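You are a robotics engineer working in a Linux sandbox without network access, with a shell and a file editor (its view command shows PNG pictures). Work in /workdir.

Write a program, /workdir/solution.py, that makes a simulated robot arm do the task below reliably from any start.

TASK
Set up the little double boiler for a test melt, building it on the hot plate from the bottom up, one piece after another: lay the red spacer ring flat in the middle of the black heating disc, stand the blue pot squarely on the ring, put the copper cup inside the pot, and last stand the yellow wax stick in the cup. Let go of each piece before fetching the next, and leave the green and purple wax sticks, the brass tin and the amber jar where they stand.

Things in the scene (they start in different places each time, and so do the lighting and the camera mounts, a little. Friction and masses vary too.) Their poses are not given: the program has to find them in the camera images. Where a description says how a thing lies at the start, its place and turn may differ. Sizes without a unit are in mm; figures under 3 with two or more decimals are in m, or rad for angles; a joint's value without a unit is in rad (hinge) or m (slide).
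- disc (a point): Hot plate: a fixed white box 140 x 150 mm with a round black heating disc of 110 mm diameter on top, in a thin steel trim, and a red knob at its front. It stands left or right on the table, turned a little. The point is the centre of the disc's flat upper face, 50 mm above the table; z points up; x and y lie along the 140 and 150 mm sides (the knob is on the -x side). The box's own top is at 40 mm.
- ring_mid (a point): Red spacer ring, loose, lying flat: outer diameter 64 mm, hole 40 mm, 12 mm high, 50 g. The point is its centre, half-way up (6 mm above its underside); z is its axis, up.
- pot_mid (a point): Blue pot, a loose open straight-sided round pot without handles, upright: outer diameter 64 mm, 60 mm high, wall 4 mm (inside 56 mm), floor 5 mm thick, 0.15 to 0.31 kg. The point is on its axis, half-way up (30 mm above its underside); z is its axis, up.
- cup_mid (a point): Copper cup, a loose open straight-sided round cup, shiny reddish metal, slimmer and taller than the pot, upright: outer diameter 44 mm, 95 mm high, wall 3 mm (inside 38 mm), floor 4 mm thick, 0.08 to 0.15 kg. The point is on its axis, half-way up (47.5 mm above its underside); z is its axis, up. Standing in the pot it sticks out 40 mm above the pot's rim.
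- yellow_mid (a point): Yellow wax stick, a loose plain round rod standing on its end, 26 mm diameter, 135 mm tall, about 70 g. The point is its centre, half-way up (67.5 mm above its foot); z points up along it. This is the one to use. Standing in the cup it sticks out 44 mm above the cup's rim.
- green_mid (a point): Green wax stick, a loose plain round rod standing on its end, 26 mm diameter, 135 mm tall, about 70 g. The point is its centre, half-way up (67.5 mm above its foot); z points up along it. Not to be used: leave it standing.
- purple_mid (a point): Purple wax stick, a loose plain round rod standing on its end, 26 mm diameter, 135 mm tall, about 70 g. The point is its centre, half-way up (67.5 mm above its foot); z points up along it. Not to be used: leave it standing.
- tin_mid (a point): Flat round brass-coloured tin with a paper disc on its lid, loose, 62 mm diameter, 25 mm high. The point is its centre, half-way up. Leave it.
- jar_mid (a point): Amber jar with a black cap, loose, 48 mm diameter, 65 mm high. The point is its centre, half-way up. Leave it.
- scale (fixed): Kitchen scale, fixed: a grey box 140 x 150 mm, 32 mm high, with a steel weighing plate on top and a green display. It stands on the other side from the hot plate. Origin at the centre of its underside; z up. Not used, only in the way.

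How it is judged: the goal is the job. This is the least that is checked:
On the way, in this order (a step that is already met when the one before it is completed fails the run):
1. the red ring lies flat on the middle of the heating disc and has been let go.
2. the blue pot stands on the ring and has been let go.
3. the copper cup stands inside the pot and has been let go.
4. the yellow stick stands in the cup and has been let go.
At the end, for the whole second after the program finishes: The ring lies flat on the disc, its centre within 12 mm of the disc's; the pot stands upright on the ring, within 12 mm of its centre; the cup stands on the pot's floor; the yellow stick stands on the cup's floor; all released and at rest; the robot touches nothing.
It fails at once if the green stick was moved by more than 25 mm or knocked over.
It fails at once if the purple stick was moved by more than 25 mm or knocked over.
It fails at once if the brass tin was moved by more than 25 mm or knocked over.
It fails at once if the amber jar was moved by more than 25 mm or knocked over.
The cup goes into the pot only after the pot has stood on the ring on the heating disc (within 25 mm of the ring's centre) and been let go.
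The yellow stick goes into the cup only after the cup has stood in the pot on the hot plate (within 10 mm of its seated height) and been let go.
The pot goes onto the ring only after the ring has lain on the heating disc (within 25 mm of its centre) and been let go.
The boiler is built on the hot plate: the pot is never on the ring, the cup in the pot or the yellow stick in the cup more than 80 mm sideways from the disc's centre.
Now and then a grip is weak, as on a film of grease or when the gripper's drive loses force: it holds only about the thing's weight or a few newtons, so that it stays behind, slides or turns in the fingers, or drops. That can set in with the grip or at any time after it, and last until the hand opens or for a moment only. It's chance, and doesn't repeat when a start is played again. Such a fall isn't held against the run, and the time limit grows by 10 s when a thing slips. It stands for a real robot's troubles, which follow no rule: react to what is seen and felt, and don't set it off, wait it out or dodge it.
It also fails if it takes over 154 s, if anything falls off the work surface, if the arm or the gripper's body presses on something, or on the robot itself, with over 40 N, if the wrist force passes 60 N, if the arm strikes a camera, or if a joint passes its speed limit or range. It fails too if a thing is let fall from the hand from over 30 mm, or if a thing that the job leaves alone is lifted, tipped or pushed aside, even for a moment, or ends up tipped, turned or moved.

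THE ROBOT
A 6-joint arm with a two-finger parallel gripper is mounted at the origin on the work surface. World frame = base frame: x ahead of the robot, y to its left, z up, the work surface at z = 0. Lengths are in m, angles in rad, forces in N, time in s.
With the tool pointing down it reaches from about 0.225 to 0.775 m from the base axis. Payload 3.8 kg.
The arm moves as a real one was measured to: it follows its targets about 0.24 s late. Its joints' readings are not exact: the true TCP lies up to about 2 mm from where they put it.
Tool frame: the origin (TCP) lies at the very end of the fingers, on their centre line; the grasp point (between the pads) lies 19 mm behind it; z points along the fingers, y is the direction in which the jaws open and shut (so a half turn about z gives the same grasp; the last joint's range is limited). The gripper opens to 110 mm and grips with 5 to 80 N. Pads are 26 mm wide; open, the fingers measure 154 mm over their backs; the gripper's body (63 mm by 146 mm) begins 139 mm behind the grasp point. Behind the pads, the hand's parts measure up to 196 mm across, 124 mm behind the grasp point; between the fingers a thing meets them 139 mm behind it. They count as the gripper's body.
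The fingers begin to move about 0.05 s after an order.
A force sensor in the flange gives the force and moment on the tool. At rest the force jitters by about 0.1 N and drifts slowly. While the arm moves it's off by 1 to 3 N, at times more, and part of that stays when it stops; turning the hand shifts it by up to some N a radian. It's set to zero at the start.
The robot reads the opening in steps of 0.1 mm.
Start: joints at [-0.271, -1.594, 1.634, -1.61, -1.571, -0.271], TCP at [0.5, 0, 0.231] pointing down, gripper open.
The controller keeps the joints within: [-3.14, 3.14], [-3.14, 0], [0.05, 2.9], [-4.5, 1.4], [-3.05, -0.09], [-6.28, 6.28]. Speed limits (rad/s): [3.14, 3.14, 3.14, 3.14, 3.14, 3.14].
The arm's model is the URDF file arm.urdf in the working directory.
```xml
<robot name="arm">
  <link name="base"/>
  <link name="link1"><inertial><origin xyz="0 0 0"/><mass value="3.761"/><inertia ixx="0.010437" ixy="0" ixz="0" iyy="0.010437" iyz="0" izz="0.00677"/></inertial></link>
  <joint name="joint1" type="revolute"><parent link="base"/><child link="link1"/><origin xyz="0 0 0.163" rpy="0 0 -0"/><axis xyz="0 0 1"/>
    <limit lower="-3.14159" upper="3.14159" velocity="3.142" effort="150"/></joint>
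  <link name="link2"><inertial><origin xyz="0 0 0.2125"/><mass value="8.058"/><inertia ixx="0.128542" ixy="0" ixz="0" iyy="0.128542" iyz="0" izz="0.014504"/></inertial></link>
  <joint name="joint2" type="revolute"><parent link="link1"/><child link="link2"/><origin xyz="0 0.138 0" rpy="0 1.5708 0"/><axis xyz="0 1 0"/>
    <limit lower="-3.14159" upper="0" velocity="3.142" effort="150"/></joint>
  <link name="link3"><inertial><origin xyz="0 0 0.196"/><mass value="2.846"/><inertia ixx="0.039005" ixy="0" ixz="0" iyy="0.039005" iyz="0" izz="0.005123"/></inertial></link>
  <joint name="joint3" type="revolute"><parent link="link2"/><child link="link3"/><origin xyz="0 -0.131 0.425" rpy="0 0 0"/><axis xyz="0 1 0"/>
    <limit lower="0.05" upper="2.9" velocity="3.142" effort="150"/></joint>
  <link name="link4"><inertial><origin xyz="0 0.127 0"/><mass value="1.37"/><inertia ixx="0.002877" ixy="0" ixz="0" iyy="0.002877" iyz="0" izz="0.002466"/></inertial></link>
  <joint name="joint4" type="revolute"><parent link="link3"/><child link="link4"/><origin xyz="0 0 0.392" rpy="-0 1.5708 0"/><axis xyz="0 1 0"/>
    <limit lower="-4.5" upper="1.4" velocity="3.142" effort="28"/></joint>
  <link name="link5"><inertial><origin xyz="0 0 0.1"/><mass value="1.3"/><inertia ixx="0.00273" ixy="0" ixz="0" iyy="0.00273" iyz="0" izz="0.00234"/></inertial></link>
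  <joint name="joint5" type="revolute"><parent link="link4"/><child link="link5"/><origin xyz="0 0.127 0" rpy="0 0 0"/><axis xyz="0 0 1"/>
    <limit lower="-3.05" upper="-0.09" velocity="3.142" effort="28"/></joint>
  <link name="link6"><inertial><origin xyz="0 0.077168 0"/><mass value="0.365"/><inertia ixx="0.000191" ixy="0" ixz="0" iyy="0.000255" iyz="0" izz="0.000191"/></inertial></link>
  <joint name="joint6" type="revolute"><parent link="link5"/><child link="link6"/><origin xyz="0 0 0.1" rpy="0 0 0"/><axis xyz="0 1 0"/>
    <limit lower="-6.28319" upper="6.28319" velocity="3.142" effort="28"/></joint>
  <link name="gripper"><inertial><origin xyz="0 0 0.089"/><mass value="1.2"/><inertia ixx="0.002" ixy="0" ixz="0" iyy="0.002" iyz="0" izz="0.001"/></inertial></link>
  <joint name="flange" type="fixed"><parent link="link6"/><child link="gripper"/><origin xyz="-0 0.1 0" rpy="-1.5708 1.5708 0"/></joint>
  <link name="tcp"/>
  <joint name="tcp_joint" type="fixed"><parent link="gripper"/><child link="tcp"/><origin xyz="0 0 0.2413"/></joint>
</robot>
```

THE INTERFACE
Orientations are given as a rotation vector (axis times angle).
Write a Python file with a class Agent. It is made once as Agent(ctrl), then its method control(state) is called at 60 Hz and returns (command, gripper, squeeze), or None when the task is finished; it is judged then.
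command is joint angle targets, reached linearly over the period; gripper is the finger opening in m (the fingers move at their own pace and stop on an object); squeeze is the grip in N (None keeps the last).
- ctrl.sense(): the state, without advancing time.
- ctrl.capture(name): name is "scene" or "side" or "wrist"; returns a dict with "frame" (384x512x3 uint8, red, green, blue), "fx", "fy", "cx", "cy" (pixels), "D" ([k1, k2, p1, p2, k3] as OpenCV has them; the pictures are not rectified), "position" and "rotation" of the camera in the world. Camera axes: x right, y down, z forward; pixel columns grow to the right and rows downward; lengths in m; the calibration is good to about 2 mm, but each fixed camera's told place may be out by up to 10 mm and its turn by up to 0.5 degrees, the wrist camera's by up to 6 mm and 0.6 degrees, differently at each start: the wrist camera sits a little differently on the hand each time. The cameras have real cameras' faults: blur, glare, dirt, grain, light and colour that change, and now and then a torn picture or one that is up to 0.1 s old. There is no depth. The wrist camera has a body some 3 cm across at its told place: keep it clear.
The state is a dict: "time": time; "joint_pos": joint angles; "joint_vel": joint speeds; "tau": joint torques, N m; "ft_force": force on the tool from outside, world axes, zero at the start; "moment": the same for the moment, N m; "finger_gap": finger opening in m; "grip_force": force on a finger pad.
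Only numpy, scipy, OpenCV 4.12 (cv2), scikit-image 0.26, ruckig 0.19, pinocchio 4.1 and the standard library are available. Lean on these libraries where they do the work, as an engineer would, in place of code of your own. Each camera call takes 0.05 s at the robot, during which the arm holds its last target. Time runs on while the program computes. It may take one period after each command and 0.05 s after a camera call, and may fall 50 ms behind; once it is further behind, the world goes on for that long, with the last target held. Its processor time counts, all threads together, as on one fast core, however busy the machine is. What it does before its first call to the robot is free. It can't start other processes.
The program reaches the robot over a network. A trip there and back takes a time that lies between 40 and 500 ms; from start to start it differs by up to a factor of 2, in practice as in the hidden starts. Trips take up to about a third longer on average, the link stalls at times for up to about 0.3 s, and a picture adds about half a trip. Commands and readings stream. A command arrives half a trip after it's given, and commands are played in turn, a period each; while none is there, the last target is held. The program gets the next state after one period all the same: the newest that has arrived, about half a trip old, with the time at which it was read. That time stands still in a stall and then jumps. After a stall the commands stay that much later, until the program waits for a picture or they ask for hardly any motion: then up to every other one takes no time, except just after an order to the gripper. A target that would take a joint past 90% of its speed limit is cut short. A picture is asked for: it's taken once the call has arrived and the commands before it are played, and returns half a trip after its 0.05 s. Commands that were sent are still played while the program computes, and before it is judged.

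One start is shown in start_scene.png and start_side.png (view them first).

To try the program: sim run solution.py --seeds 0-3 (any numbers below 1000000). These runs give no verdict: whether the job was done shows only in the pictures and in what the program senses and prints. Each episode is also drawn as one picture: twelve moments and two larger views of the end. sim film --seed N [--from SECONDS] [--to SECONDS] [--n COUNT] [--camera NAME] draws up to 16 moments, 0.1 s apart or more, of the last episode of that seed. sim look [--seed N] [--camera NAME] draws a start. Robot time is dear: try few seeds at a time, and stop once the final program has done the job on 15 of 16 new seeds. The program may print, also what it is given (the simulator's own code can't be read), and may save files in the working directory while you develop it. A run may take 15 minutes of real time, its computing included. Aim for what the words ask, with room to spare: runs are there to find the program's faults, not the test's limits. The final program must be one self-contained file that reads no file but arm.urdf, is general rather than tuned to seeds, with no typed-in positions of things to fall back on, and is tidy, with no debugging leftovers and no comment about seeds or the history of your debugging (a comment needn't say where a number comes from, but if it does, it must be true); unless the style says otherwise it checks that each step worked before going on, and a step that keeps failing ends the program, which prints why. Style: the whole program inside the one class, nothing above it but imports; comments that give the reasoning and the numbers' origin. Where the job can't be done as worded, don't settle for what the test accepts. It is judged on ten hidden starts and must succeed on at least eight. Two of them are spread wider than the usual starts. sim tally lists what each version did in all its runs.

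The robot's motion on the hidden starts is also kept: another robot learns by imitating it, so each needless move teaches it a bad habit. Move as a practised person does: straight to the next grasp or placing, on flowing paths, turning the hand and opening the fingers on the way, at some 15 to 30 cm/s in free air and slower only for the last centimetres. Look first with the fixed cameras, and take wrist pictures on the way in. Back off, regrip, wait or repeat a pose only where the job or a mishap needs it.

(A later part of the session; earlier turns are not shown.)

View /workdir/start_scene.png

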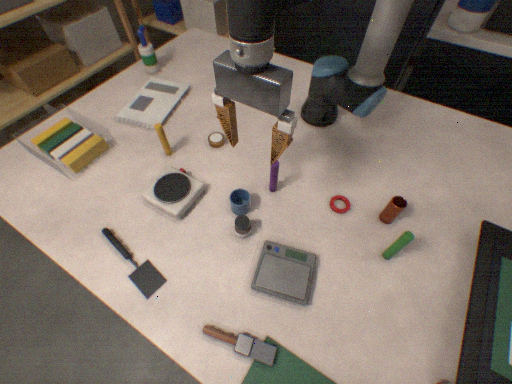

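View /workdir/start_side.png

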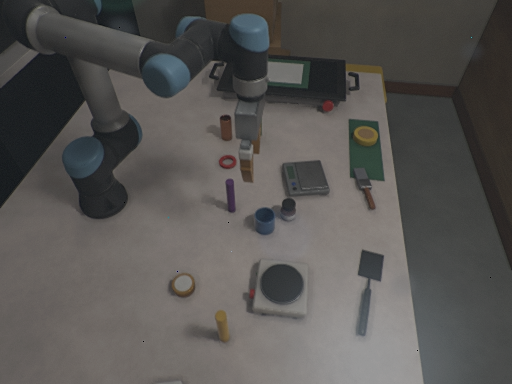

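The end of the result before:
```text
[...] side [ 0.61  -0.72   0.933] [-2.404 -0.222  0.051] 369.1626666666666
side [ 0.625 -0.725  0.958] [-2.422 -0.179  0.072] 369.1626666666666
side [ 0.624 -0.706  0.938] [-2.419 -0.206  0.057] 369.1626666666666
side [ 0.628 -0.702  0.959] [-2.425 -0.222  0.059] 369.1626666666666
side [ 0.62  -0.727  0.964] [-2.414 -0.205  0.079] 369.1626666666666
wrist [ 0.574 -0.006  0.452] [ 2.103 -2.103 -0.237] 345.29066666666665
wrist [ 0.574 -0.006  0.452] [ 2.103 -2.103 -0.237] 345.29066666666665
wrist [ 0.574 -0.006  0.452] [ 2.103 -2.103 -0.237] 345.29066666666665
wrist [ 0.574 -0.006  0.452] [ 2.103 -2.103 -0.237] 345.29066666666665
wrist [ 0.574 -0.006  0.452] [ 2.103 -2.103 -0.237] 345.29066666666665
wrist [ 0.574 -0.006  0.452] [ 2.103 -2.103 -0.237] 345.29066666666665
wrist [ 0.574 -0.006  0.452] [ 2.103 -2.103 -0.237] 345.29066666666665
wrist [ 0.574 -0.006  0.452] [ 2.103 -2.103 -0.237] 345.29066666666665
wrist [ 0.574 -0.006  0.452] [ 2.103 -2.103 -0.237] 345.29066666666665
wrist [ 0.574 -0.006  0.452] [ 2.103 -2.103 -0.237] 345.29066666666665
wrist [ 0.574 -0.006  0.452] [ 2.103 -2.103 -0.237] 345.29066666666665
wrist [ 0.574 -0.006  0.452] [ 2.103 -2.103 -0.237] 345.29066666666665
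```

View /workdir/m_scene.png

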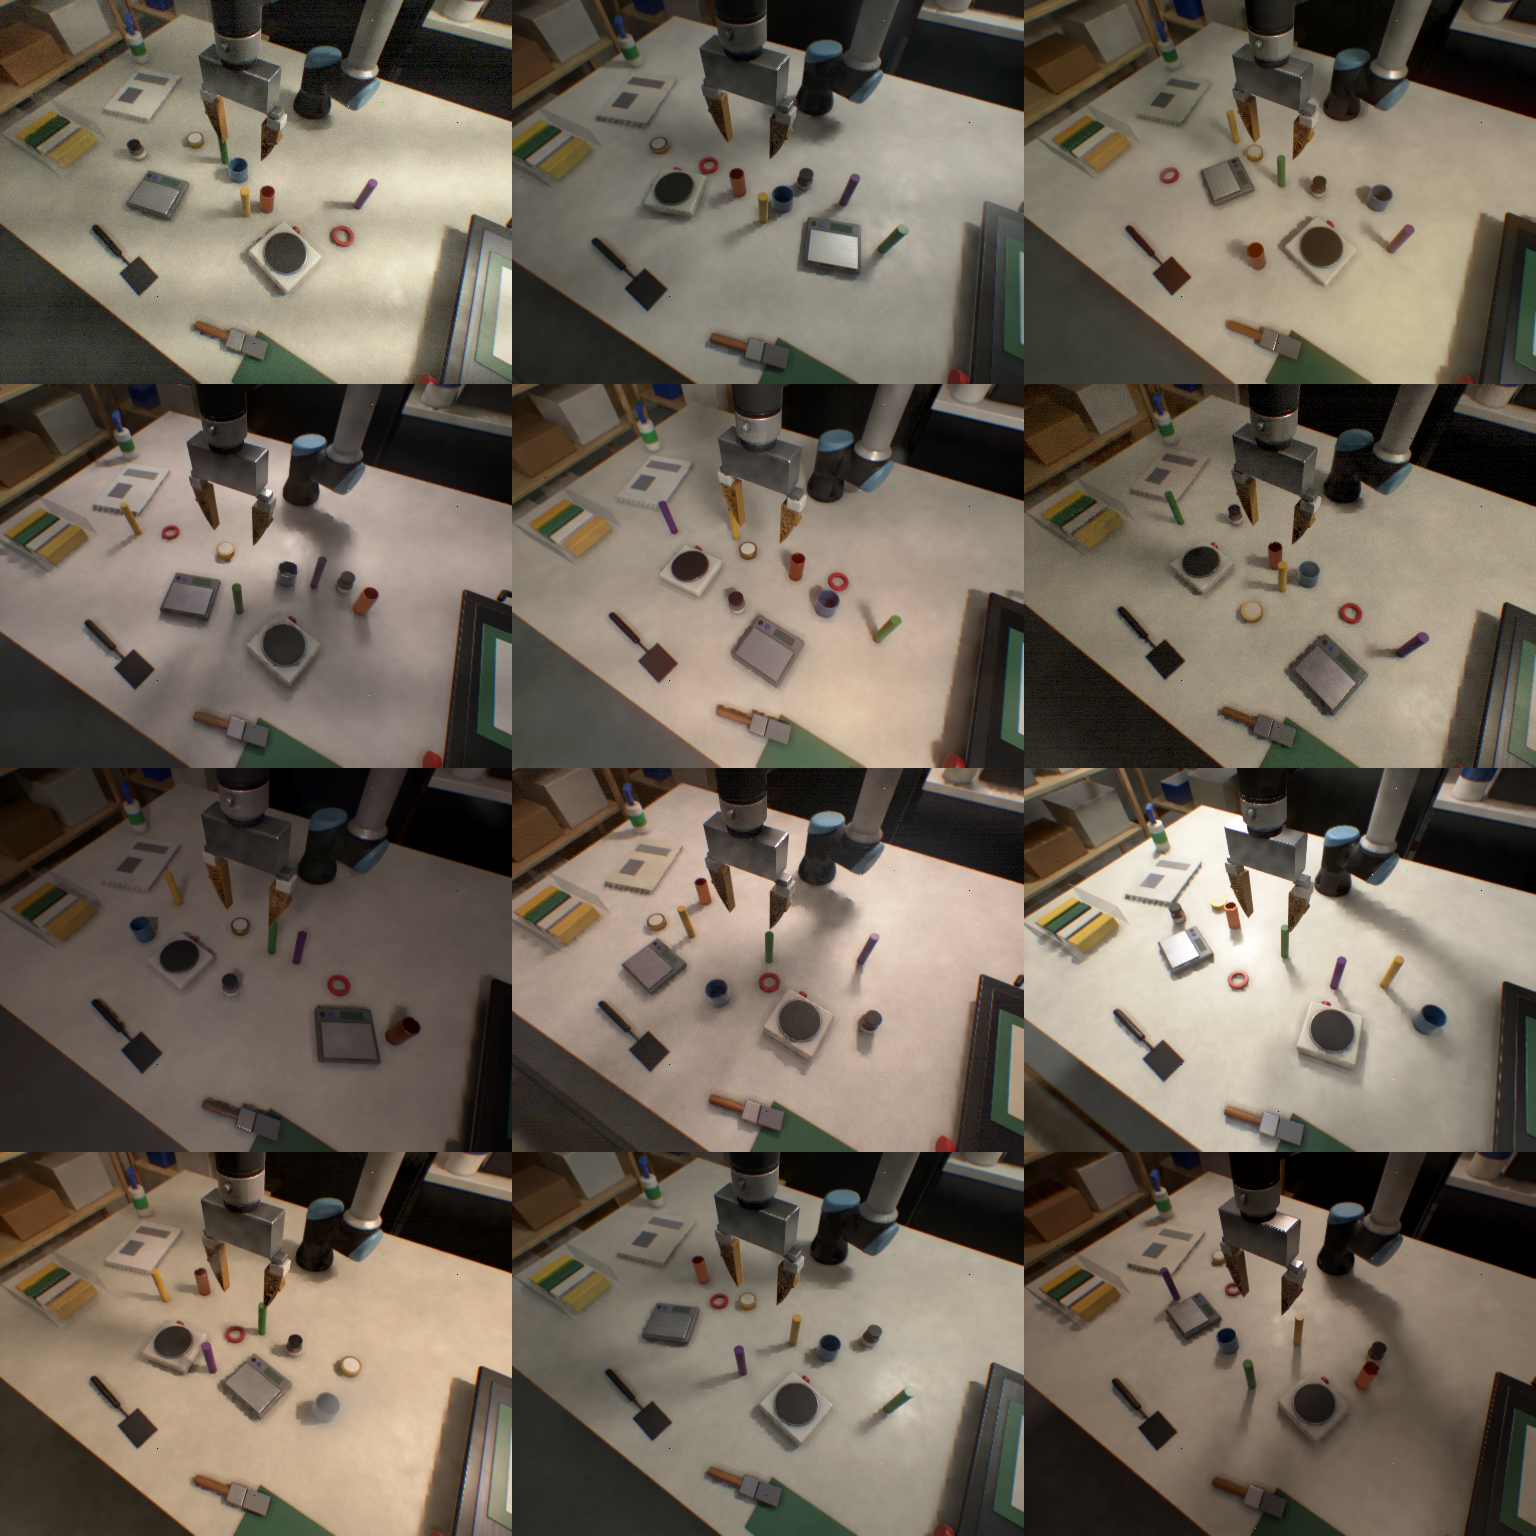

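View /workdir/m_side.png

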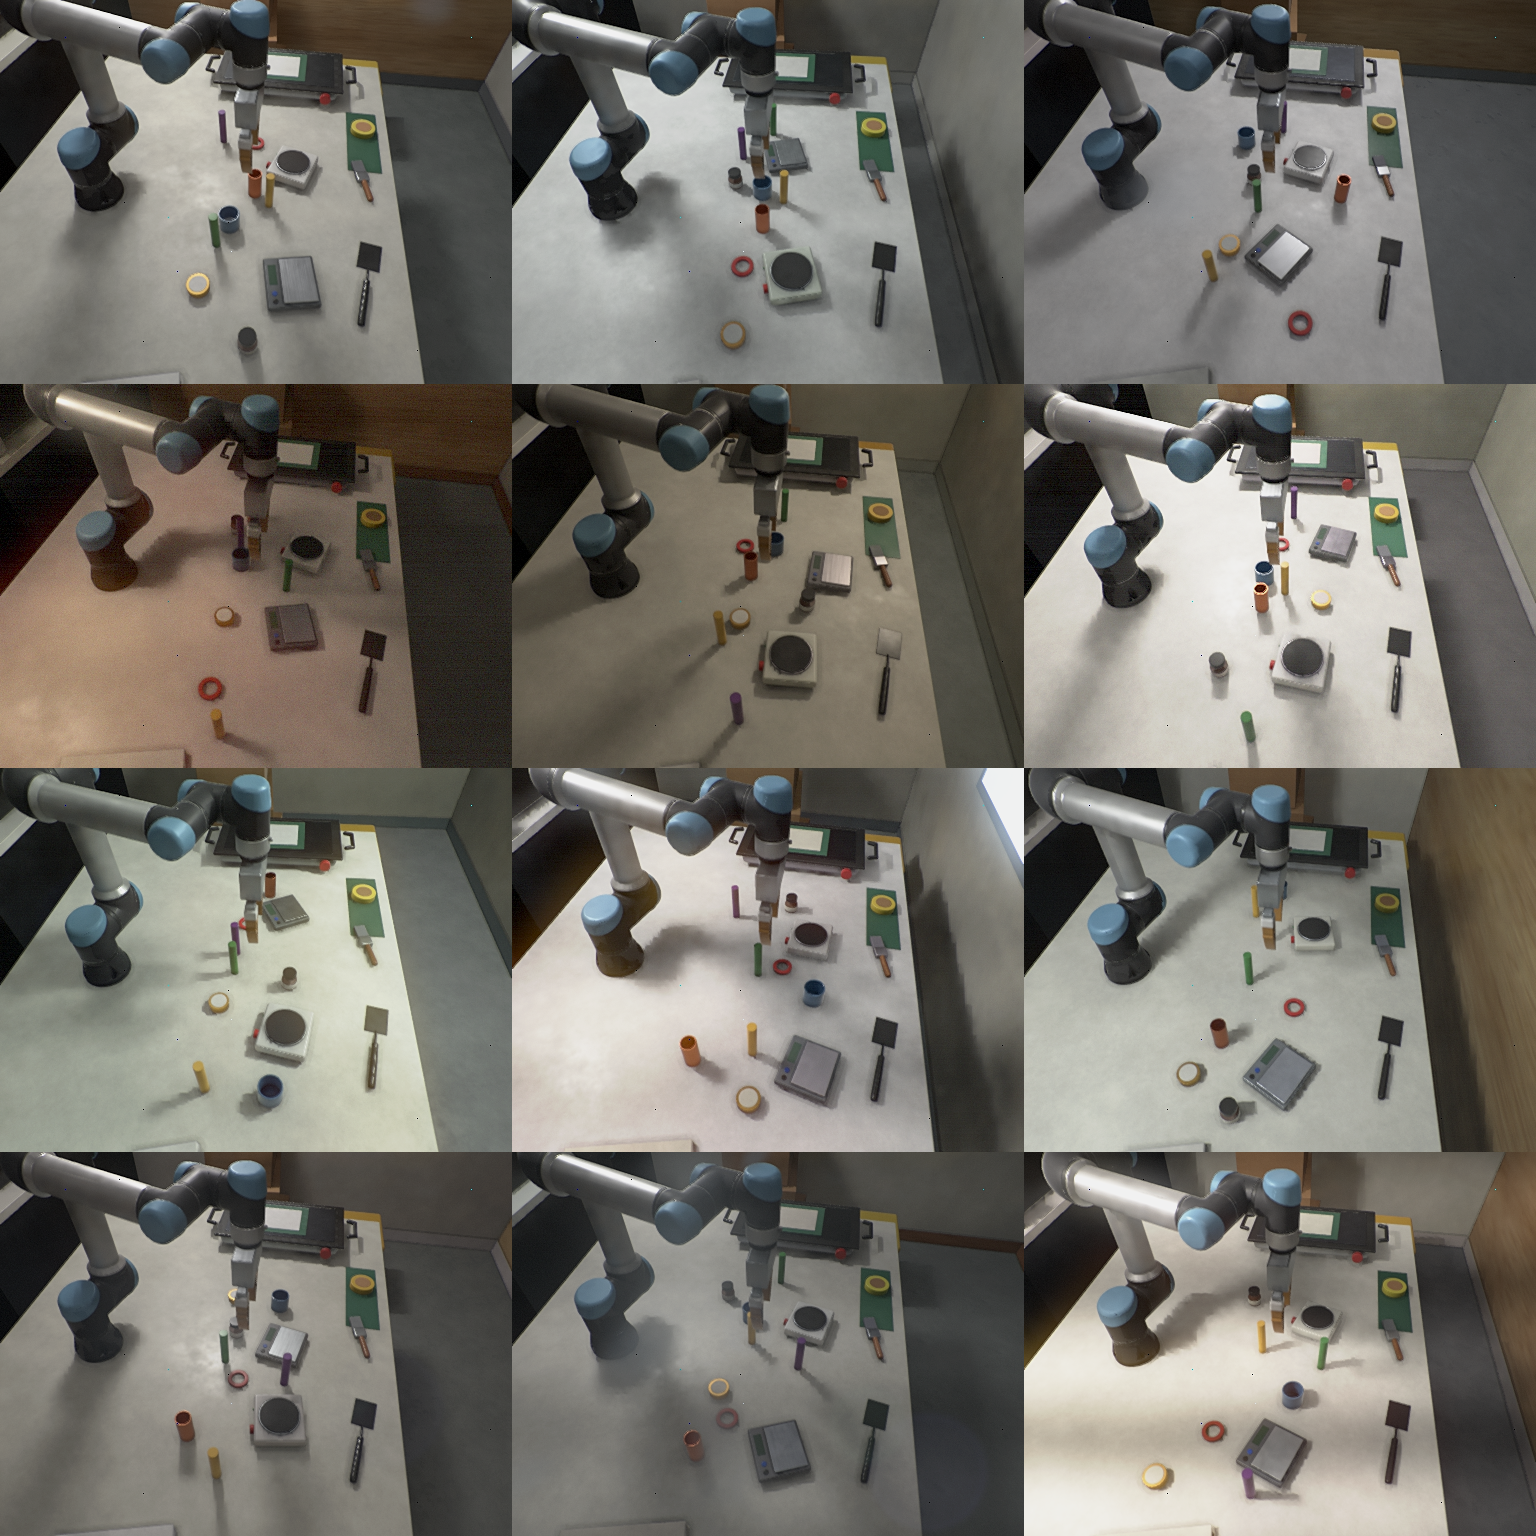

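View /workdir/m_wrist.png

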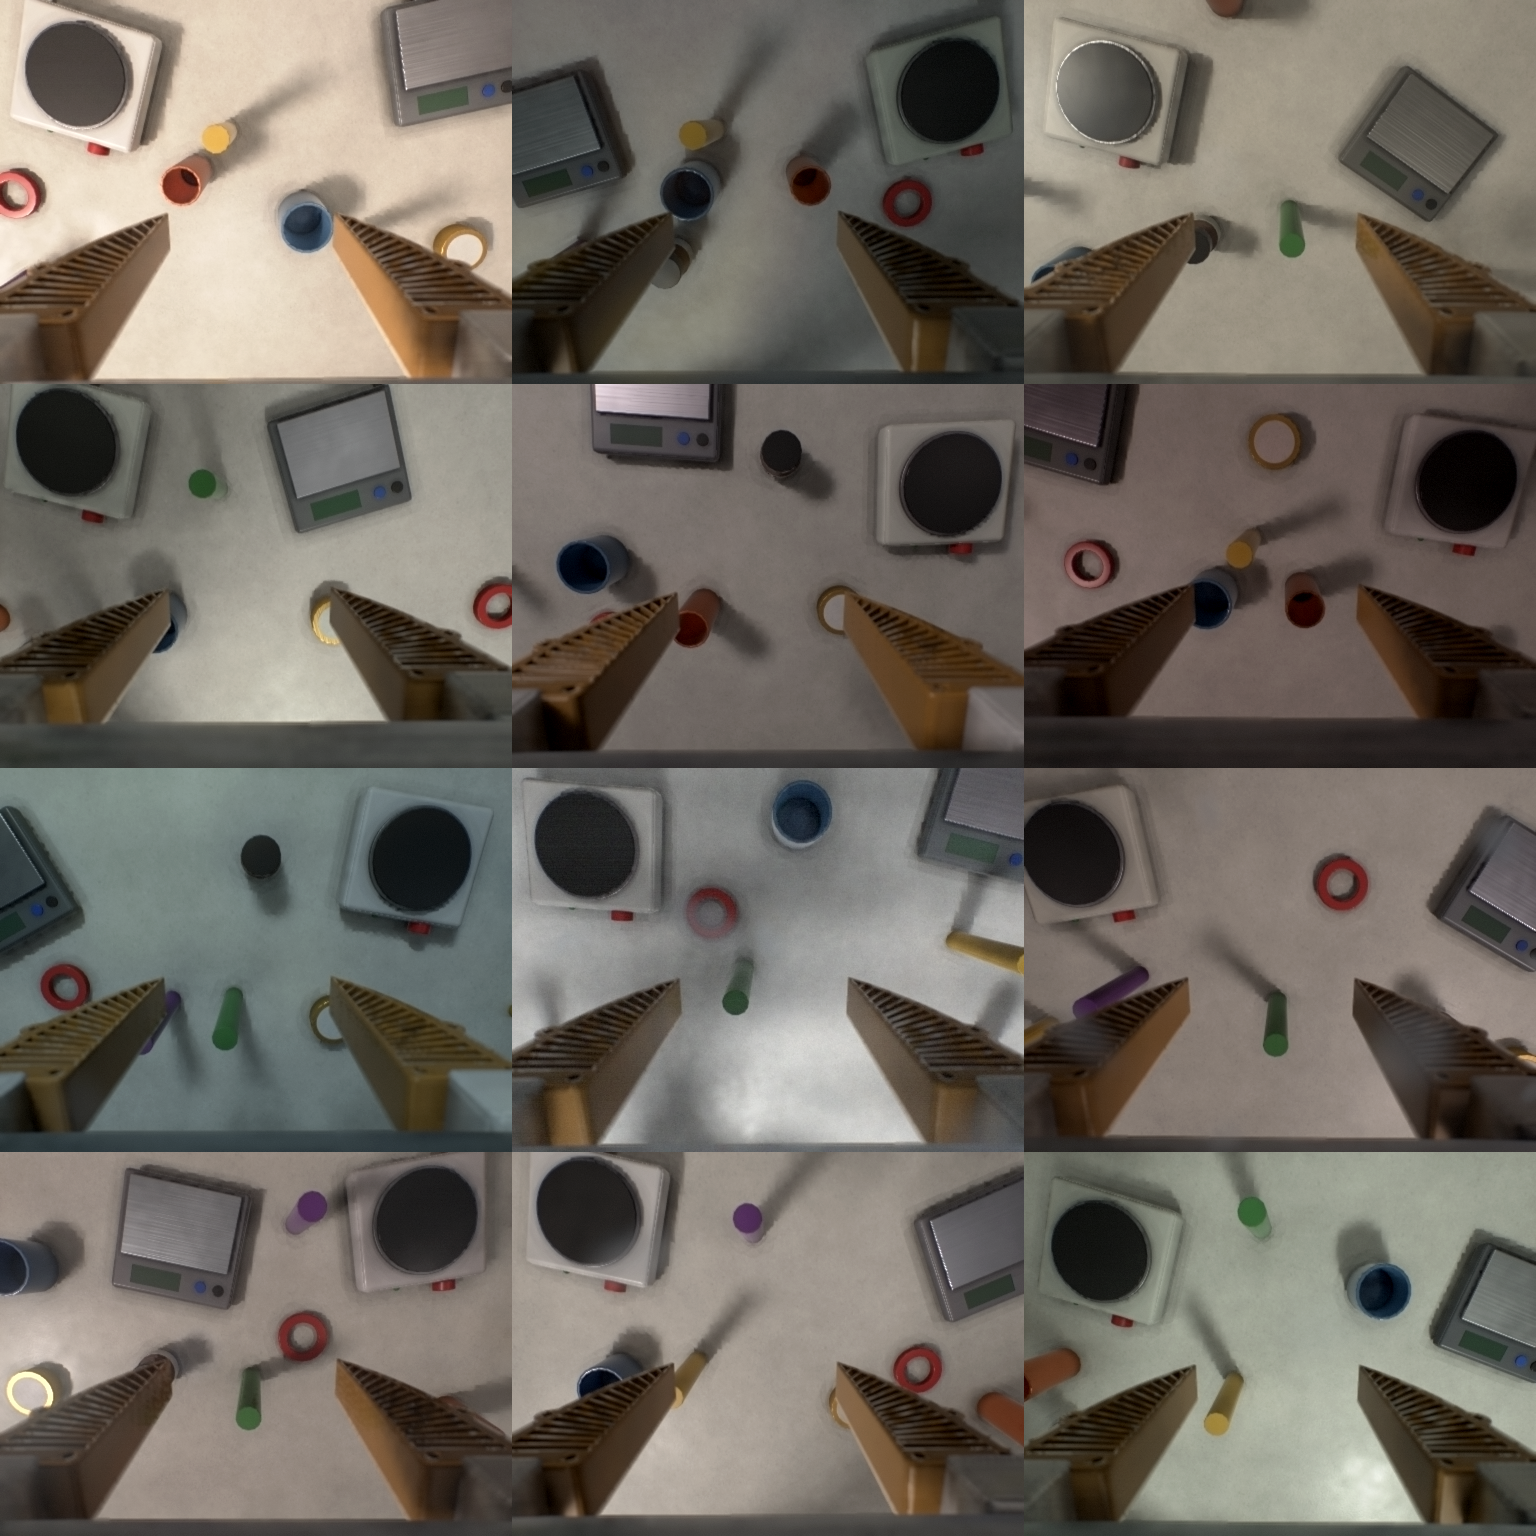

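```bash
cd /workdir; cat > common.py <<'E'
import pickle,glob,cv2,numpy as np,pinocchio as pin
from scipy.spatial.transform import Rotation as Ro
np.set_printoptions(precision=4,suppress=True,linewidth=160)
def starts():
    fs=sorted(glob.glob('data/s*.pkl'),key=lambda f:int(f[6:].split('_')[0]))
    return [pickle.load(open(f,'rb')) for f in fs]
M=pin.buildModelFromUrdf('arm.urdf'); Dd=M.createData(); F=M.getFrameId('tcp')
def fk(q):
    pin.framesForwardKinematics(M,Dd,np.array(q)); return Dd.oMf[F].homogeneous.copy()
def proj(c,P):
    R=Ro.from_rotvec(c['rotation']).as_matrix(); K=np.array([[c['fx'],0,c['cx']],[0,c['fy'],c['cy']],[0,0,1]])
    return cv2.projectPoints((np.array(P,float).reshape(-1,3)-c['position'])@R,np.zeros(3),np.zeros(3),K,c['D'])[0][:,0]
E
cat > t1.py <<'E'
from common import *
D=starts(); d=D[0]; T=fk(d['st']['joint_pos']); print(T)
c=d['wrist'][0]; C=np.eye(4); C[:3,:3]=Ro.from_rotvec(c['rotation']).as_matrix(); C[:3,3]=c['position']; print(np.linalg.inv(T)@C)
print([Dd.oMi[i].translation for i in range(7)])
out=[]
for k in (0,2,7,8):
    d=D[k]; c=d['wrist'][0]
    im=cv2.resize(c['frame'][...,::-1],None,fx=3,fy=3,interpolation=cv2.INTER_CUBIC)
    for s in(-1,1):
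      for x in(-.013,.013):
        for z in (0,-.019,-.038,-.08,-.12):
            p=proj(c,(T@[x,s*.0553,z,1])[:3])[0]; cv2.circle(im,tuple(((p+.5)*3).astype(int)),3,(0,255,0),-1)
    out.append(im[560:])
cv2.imwrite('o.png',np.vstack(out[:3]))
out=[]
for n,b in (('scene',(190,30,310,170)),('side',(190,50,310,190))):
    d=D[8 if n=='scene' else 5];c=d[n][0];im=cv2.resize(c['frame'][...,::-1],None,fx=6,fy=6,interpolation=cv2.INTER_CUBIC)
    for s in(-1,1):
      for x in(-.013,.013):
        for y,z in ((.055,0),(.077,-.038),(.077,-.12),(.098,-.143),(.055,-.143)):
            p=proj(c,(T@[x,s*y,z,1])[:3])[0]; cv2.circle(im,tuple(((p+.5)*6).astype(int)),3,(0,255,0),-1)
    out.append(im[b[1]*6:b[3]*6,b[0]*6:b[2]*6])
cv2.imwrite('o2.png',np.hstack(out))
E
python t1.py
```

View /workdir/o.png

View /workdir/o2.png

```text
[[-1.     -0.     -0.      0.5   ]
 [-0.      1.      0.      0.    ]
 [ 0.      0.     -1.      0.2311]
 [ 0.      0.      0.      1.    ]]
[[ 0.0002  0.9751  0.2219 -0.0735]
 [-1.      0.0001  0.0003 -0.0057]
 [ 0.0002 -0.2219  0.9751 -0.2209]
 [ 0.      0.      0.      1.    ]]
[array([0., 0., 0.]), array([0.   , 0.   , 0.163]), array([0.037, 0.133, 0.163]), array([-0.0077,  0.0094,  0.5879]), array([ 0.3696, -0.0955,  0.5724]), array([0.4037, 0.0268, 0.5724]), array([0.5   , 0.    , 0.5724])]
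```

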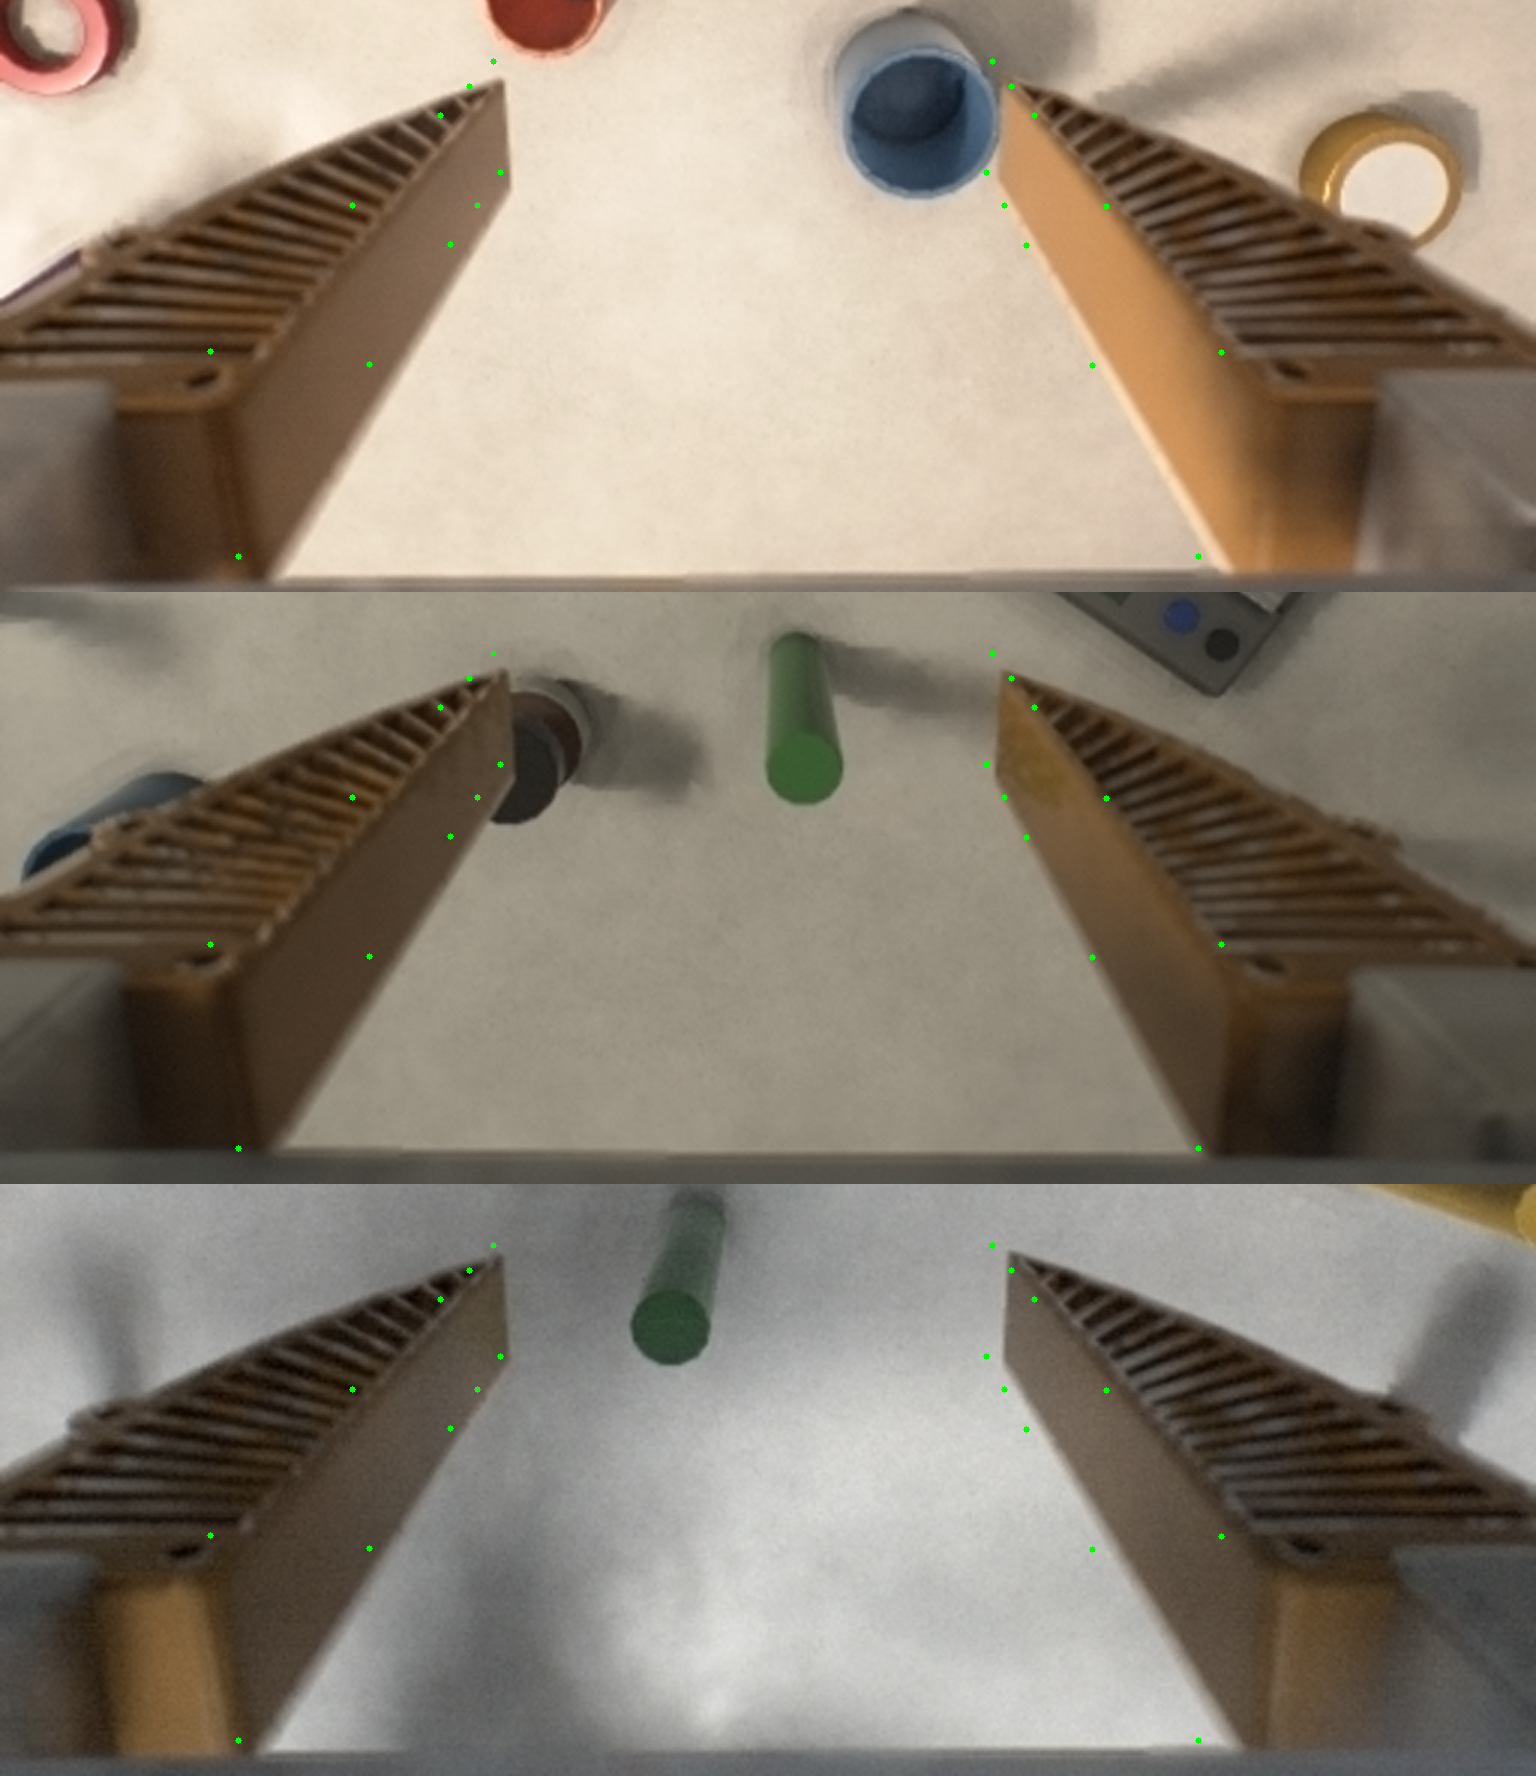

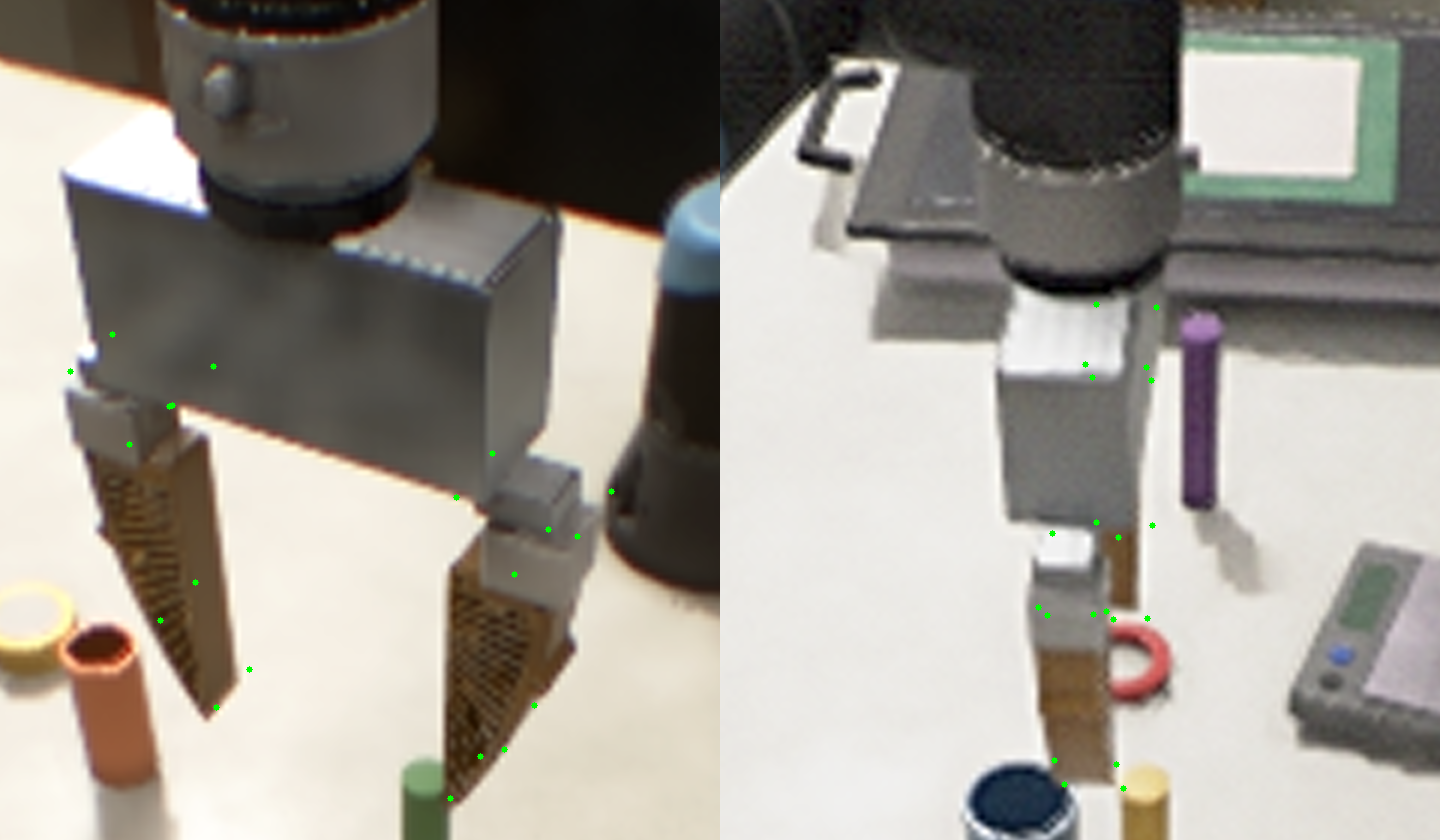

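```bash
cd /workdir; cat > t2.py <<'E'
from common import *
from scipy.optimize import least_squares
D=starts()
def lines(g,gap):
    w0,w1,y0,y1,t0,sl,bx,bz=g
    P=[];Q=[];lab=[]
    for s in(-1,1):
        def add(a,b,n,l):
            a=np.array(a);b=np.array(b)
            for f in np.linspace(.1,.9,n): P.append(a+(b-a)*f);Q.append(a+(b-a)*(f+.01));lab.append(l)
        h=gap/2
        add([-w0,s*(h+y0),0],[w0,s*(h+y0),0],10,0)
        add([w0,s*(h+y0),0],[w1,s*(h+y1),-.11],24,1)
        add([-w0,s*(h+t0),0],[-w0+(w0-w1)*.55,s*(h+t0+sl*.06),-.06],16,2)
    return np.array(P),np.array(Q),np.array(lab)
def pj(d,P,e):
    T=fk(d['st']['joint_pos']); c=dict(d['wrist'][0]); R=Ro.from_rotvec(c['rotation'])
    c['position']=c['position']+T[:3,:3]@e[:3]; c['rotation']=(Ro.from_rotvec(T[:3,:3]@e[3:])*R).as_rotvec()
    return proj(c,P@T[:3,:3].T+T[:3,3])
g=np.array([.0125,.0125,0,0,.001,.33,0,0]); E=np.zeros((12,6))
for it,S in enumerate((0,6,3,2,2)):
    obs=[]
    for d,e in zip(D,E):
        L=cv2.GaussianBlur(np.log(d['wrist'][0]['frame'].astype('f4')+6),(0,0),.7)
        P,Q,lab=lines(g,d['st']['finger_gap']); p=pj(d,P,e);t=pj(d,Q,e)-p; n=np.c_[-t[:,1],t[:,0]];n/=np.linalg.norm(n,axis=1)[:,None]
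        s=np.arange(-(S or 30),(S or 30)+.01,.25); xy=(p[:,None]+n[:,None]*s[None,:,None]).astype('f4')
        f=lambda o:cv2.remap(L,xy+(n[:,None]*o).astype('f4'),None,cv2.INTER_CUBIC)
        G=np.linalg.norm(f(.7)-f(-.7),axis=2)
        if not S:
            J=np.stack([((pj(d,P,e+np.eye(6)[k]*1e-3)-p)*n).sum(1) for k in range(3)],1)
            th=np.stack(np.meshgrid(*[np.arange(-7,7.1,.5)]*3),-1).reshape(-1,3)
            idx=np.clip(np.rint((th@J.T+30)*4).astype(int),0,len(s)-1)
            e[:3]=th[np.minimum(G,.3)[np.arange(len(p)),idx].sum(1).argmax()]*1e-3
        else: obs.append((p+n*s[G.argmax(1)][:,None],n))
    if not S: print(E[:,:3]*1e3);continue
    def res(x):
        r=[]
        for d,e,(o,n) in zip(D,x[8:].reshape(-1,6),obs):
            r+=[((pj(d,lines(x[:8],d['st']['finger_gap'])[0],e)-o)*n).sum(1)/.3/3, e/np.r_[[.003]*3,[.006]*3]]
        return np.concatenate(r+[x[6:8]])
    r=least_squares(res,np.r_[g,E.ravel()],loss='soft_l1',x_scale=1e-3,max_nfev=12); g=r.x[:8];E=r.x[8:].reshape(-1,6)
    print(g*1e3,np.median(abs(r.fun))*.9)
print(np.c_[E[:,:3]*1e3,np.degrees(E[:,3:])]);print(E.mean(0)*1e3)
out=[]
for k in (0,1,5):
    d=D[k];im=cv2.resize(d['wrist'][0]['frame'][...,::-1],None,fx=3,fy=3,interpolation=cv2.INTER_CUBIC)
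    for p in pj(d,lines(g,d['st']['finger_gap'])[0],E[k]): cv2.circle(im,tuple(((p+.5)*3).astype(int)),2,(0,255,0),-1)
    out.append(im[560:])
cv2.imwrite('o.png',np.vstack(out))
E
python t2.py
```

View /workdir/o.png

```text
[[-2.   3.   0.5]
 [-1.  -2.5 -1. ]
 [-3.   2.5 -2. ]
 [ 3.   1.5 -5. ]
 [ 2.   1.5  2. ]
 [ 6.   3.   0. ]
 [ 0.5  0.  -0.5]
 [ 1.   3.5  4.5]
 [-0.5 -1.   0. ]
 [ 1.5  4.  -0.5]
 [-1.5 -2.5 -3. ]
 [-3.   3.5 -3.5]]
[ 12.2375   8.6593  -0.4296  -1.7602   2.2412 449.7121  -0.      -0.    ] 0.459276673344737
[ 12.7689  -2.4786  -0.4035  -9.5393  -0.109  697.355    0.       0.    ] 0.4694381843972331
[ 14.0852  -5.6039  -0.2688 -12.1138  -5.8814 813.4886  -0.      -0.    ] 0.4824448943150688
[ 14.87    -5.4571  -0.1599 -12.3262  -9.8331 858.7576  -0.      -0.    ] 0.4665978633305215
[[ 0.2232  6.037   0.3087  0.8726 -0.1872  0.0246]
 [ 0.2022  1.9981  1.2826  1.1435  0.0331 -0.058 ]
 [-1.5626  4.0288 -2.2115  0.1912  0.0263 -0.3054]
 [ 4.0822  1.5025 -4.9492  0.2771 -0.2846  1.0287]
 [ 2.6703  3.6421  2.2697  0.5397 -0.0624 -0.0058]
 [ 5.0167  2.9945 -2.3111 -0.0074  0.4679  0.2057]
 [ 0.7594  1.9708  1.6652  0.4962  0.1901  0.0628]
 [ 2.3575  3.5264  4.595   0.3317 -0.0004  0.5407]
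 [-0.1522  0.0361  1.8483  0.086   0.3942 -0.016 ]
 [ 0.3626  5.2574 -1.2513 -0.0528  0.8407 -0.3803]
 [-0.8673  2.7133 -2.8778  1.3729 -0.0095  0.092 ]
 [-1.29    3.9478 -1.9752 -0.1342 -0.1524 -0.3907]]
[ 0.9835  3.1379 -0.3005  7.4416  1.8266  1.1611]
```

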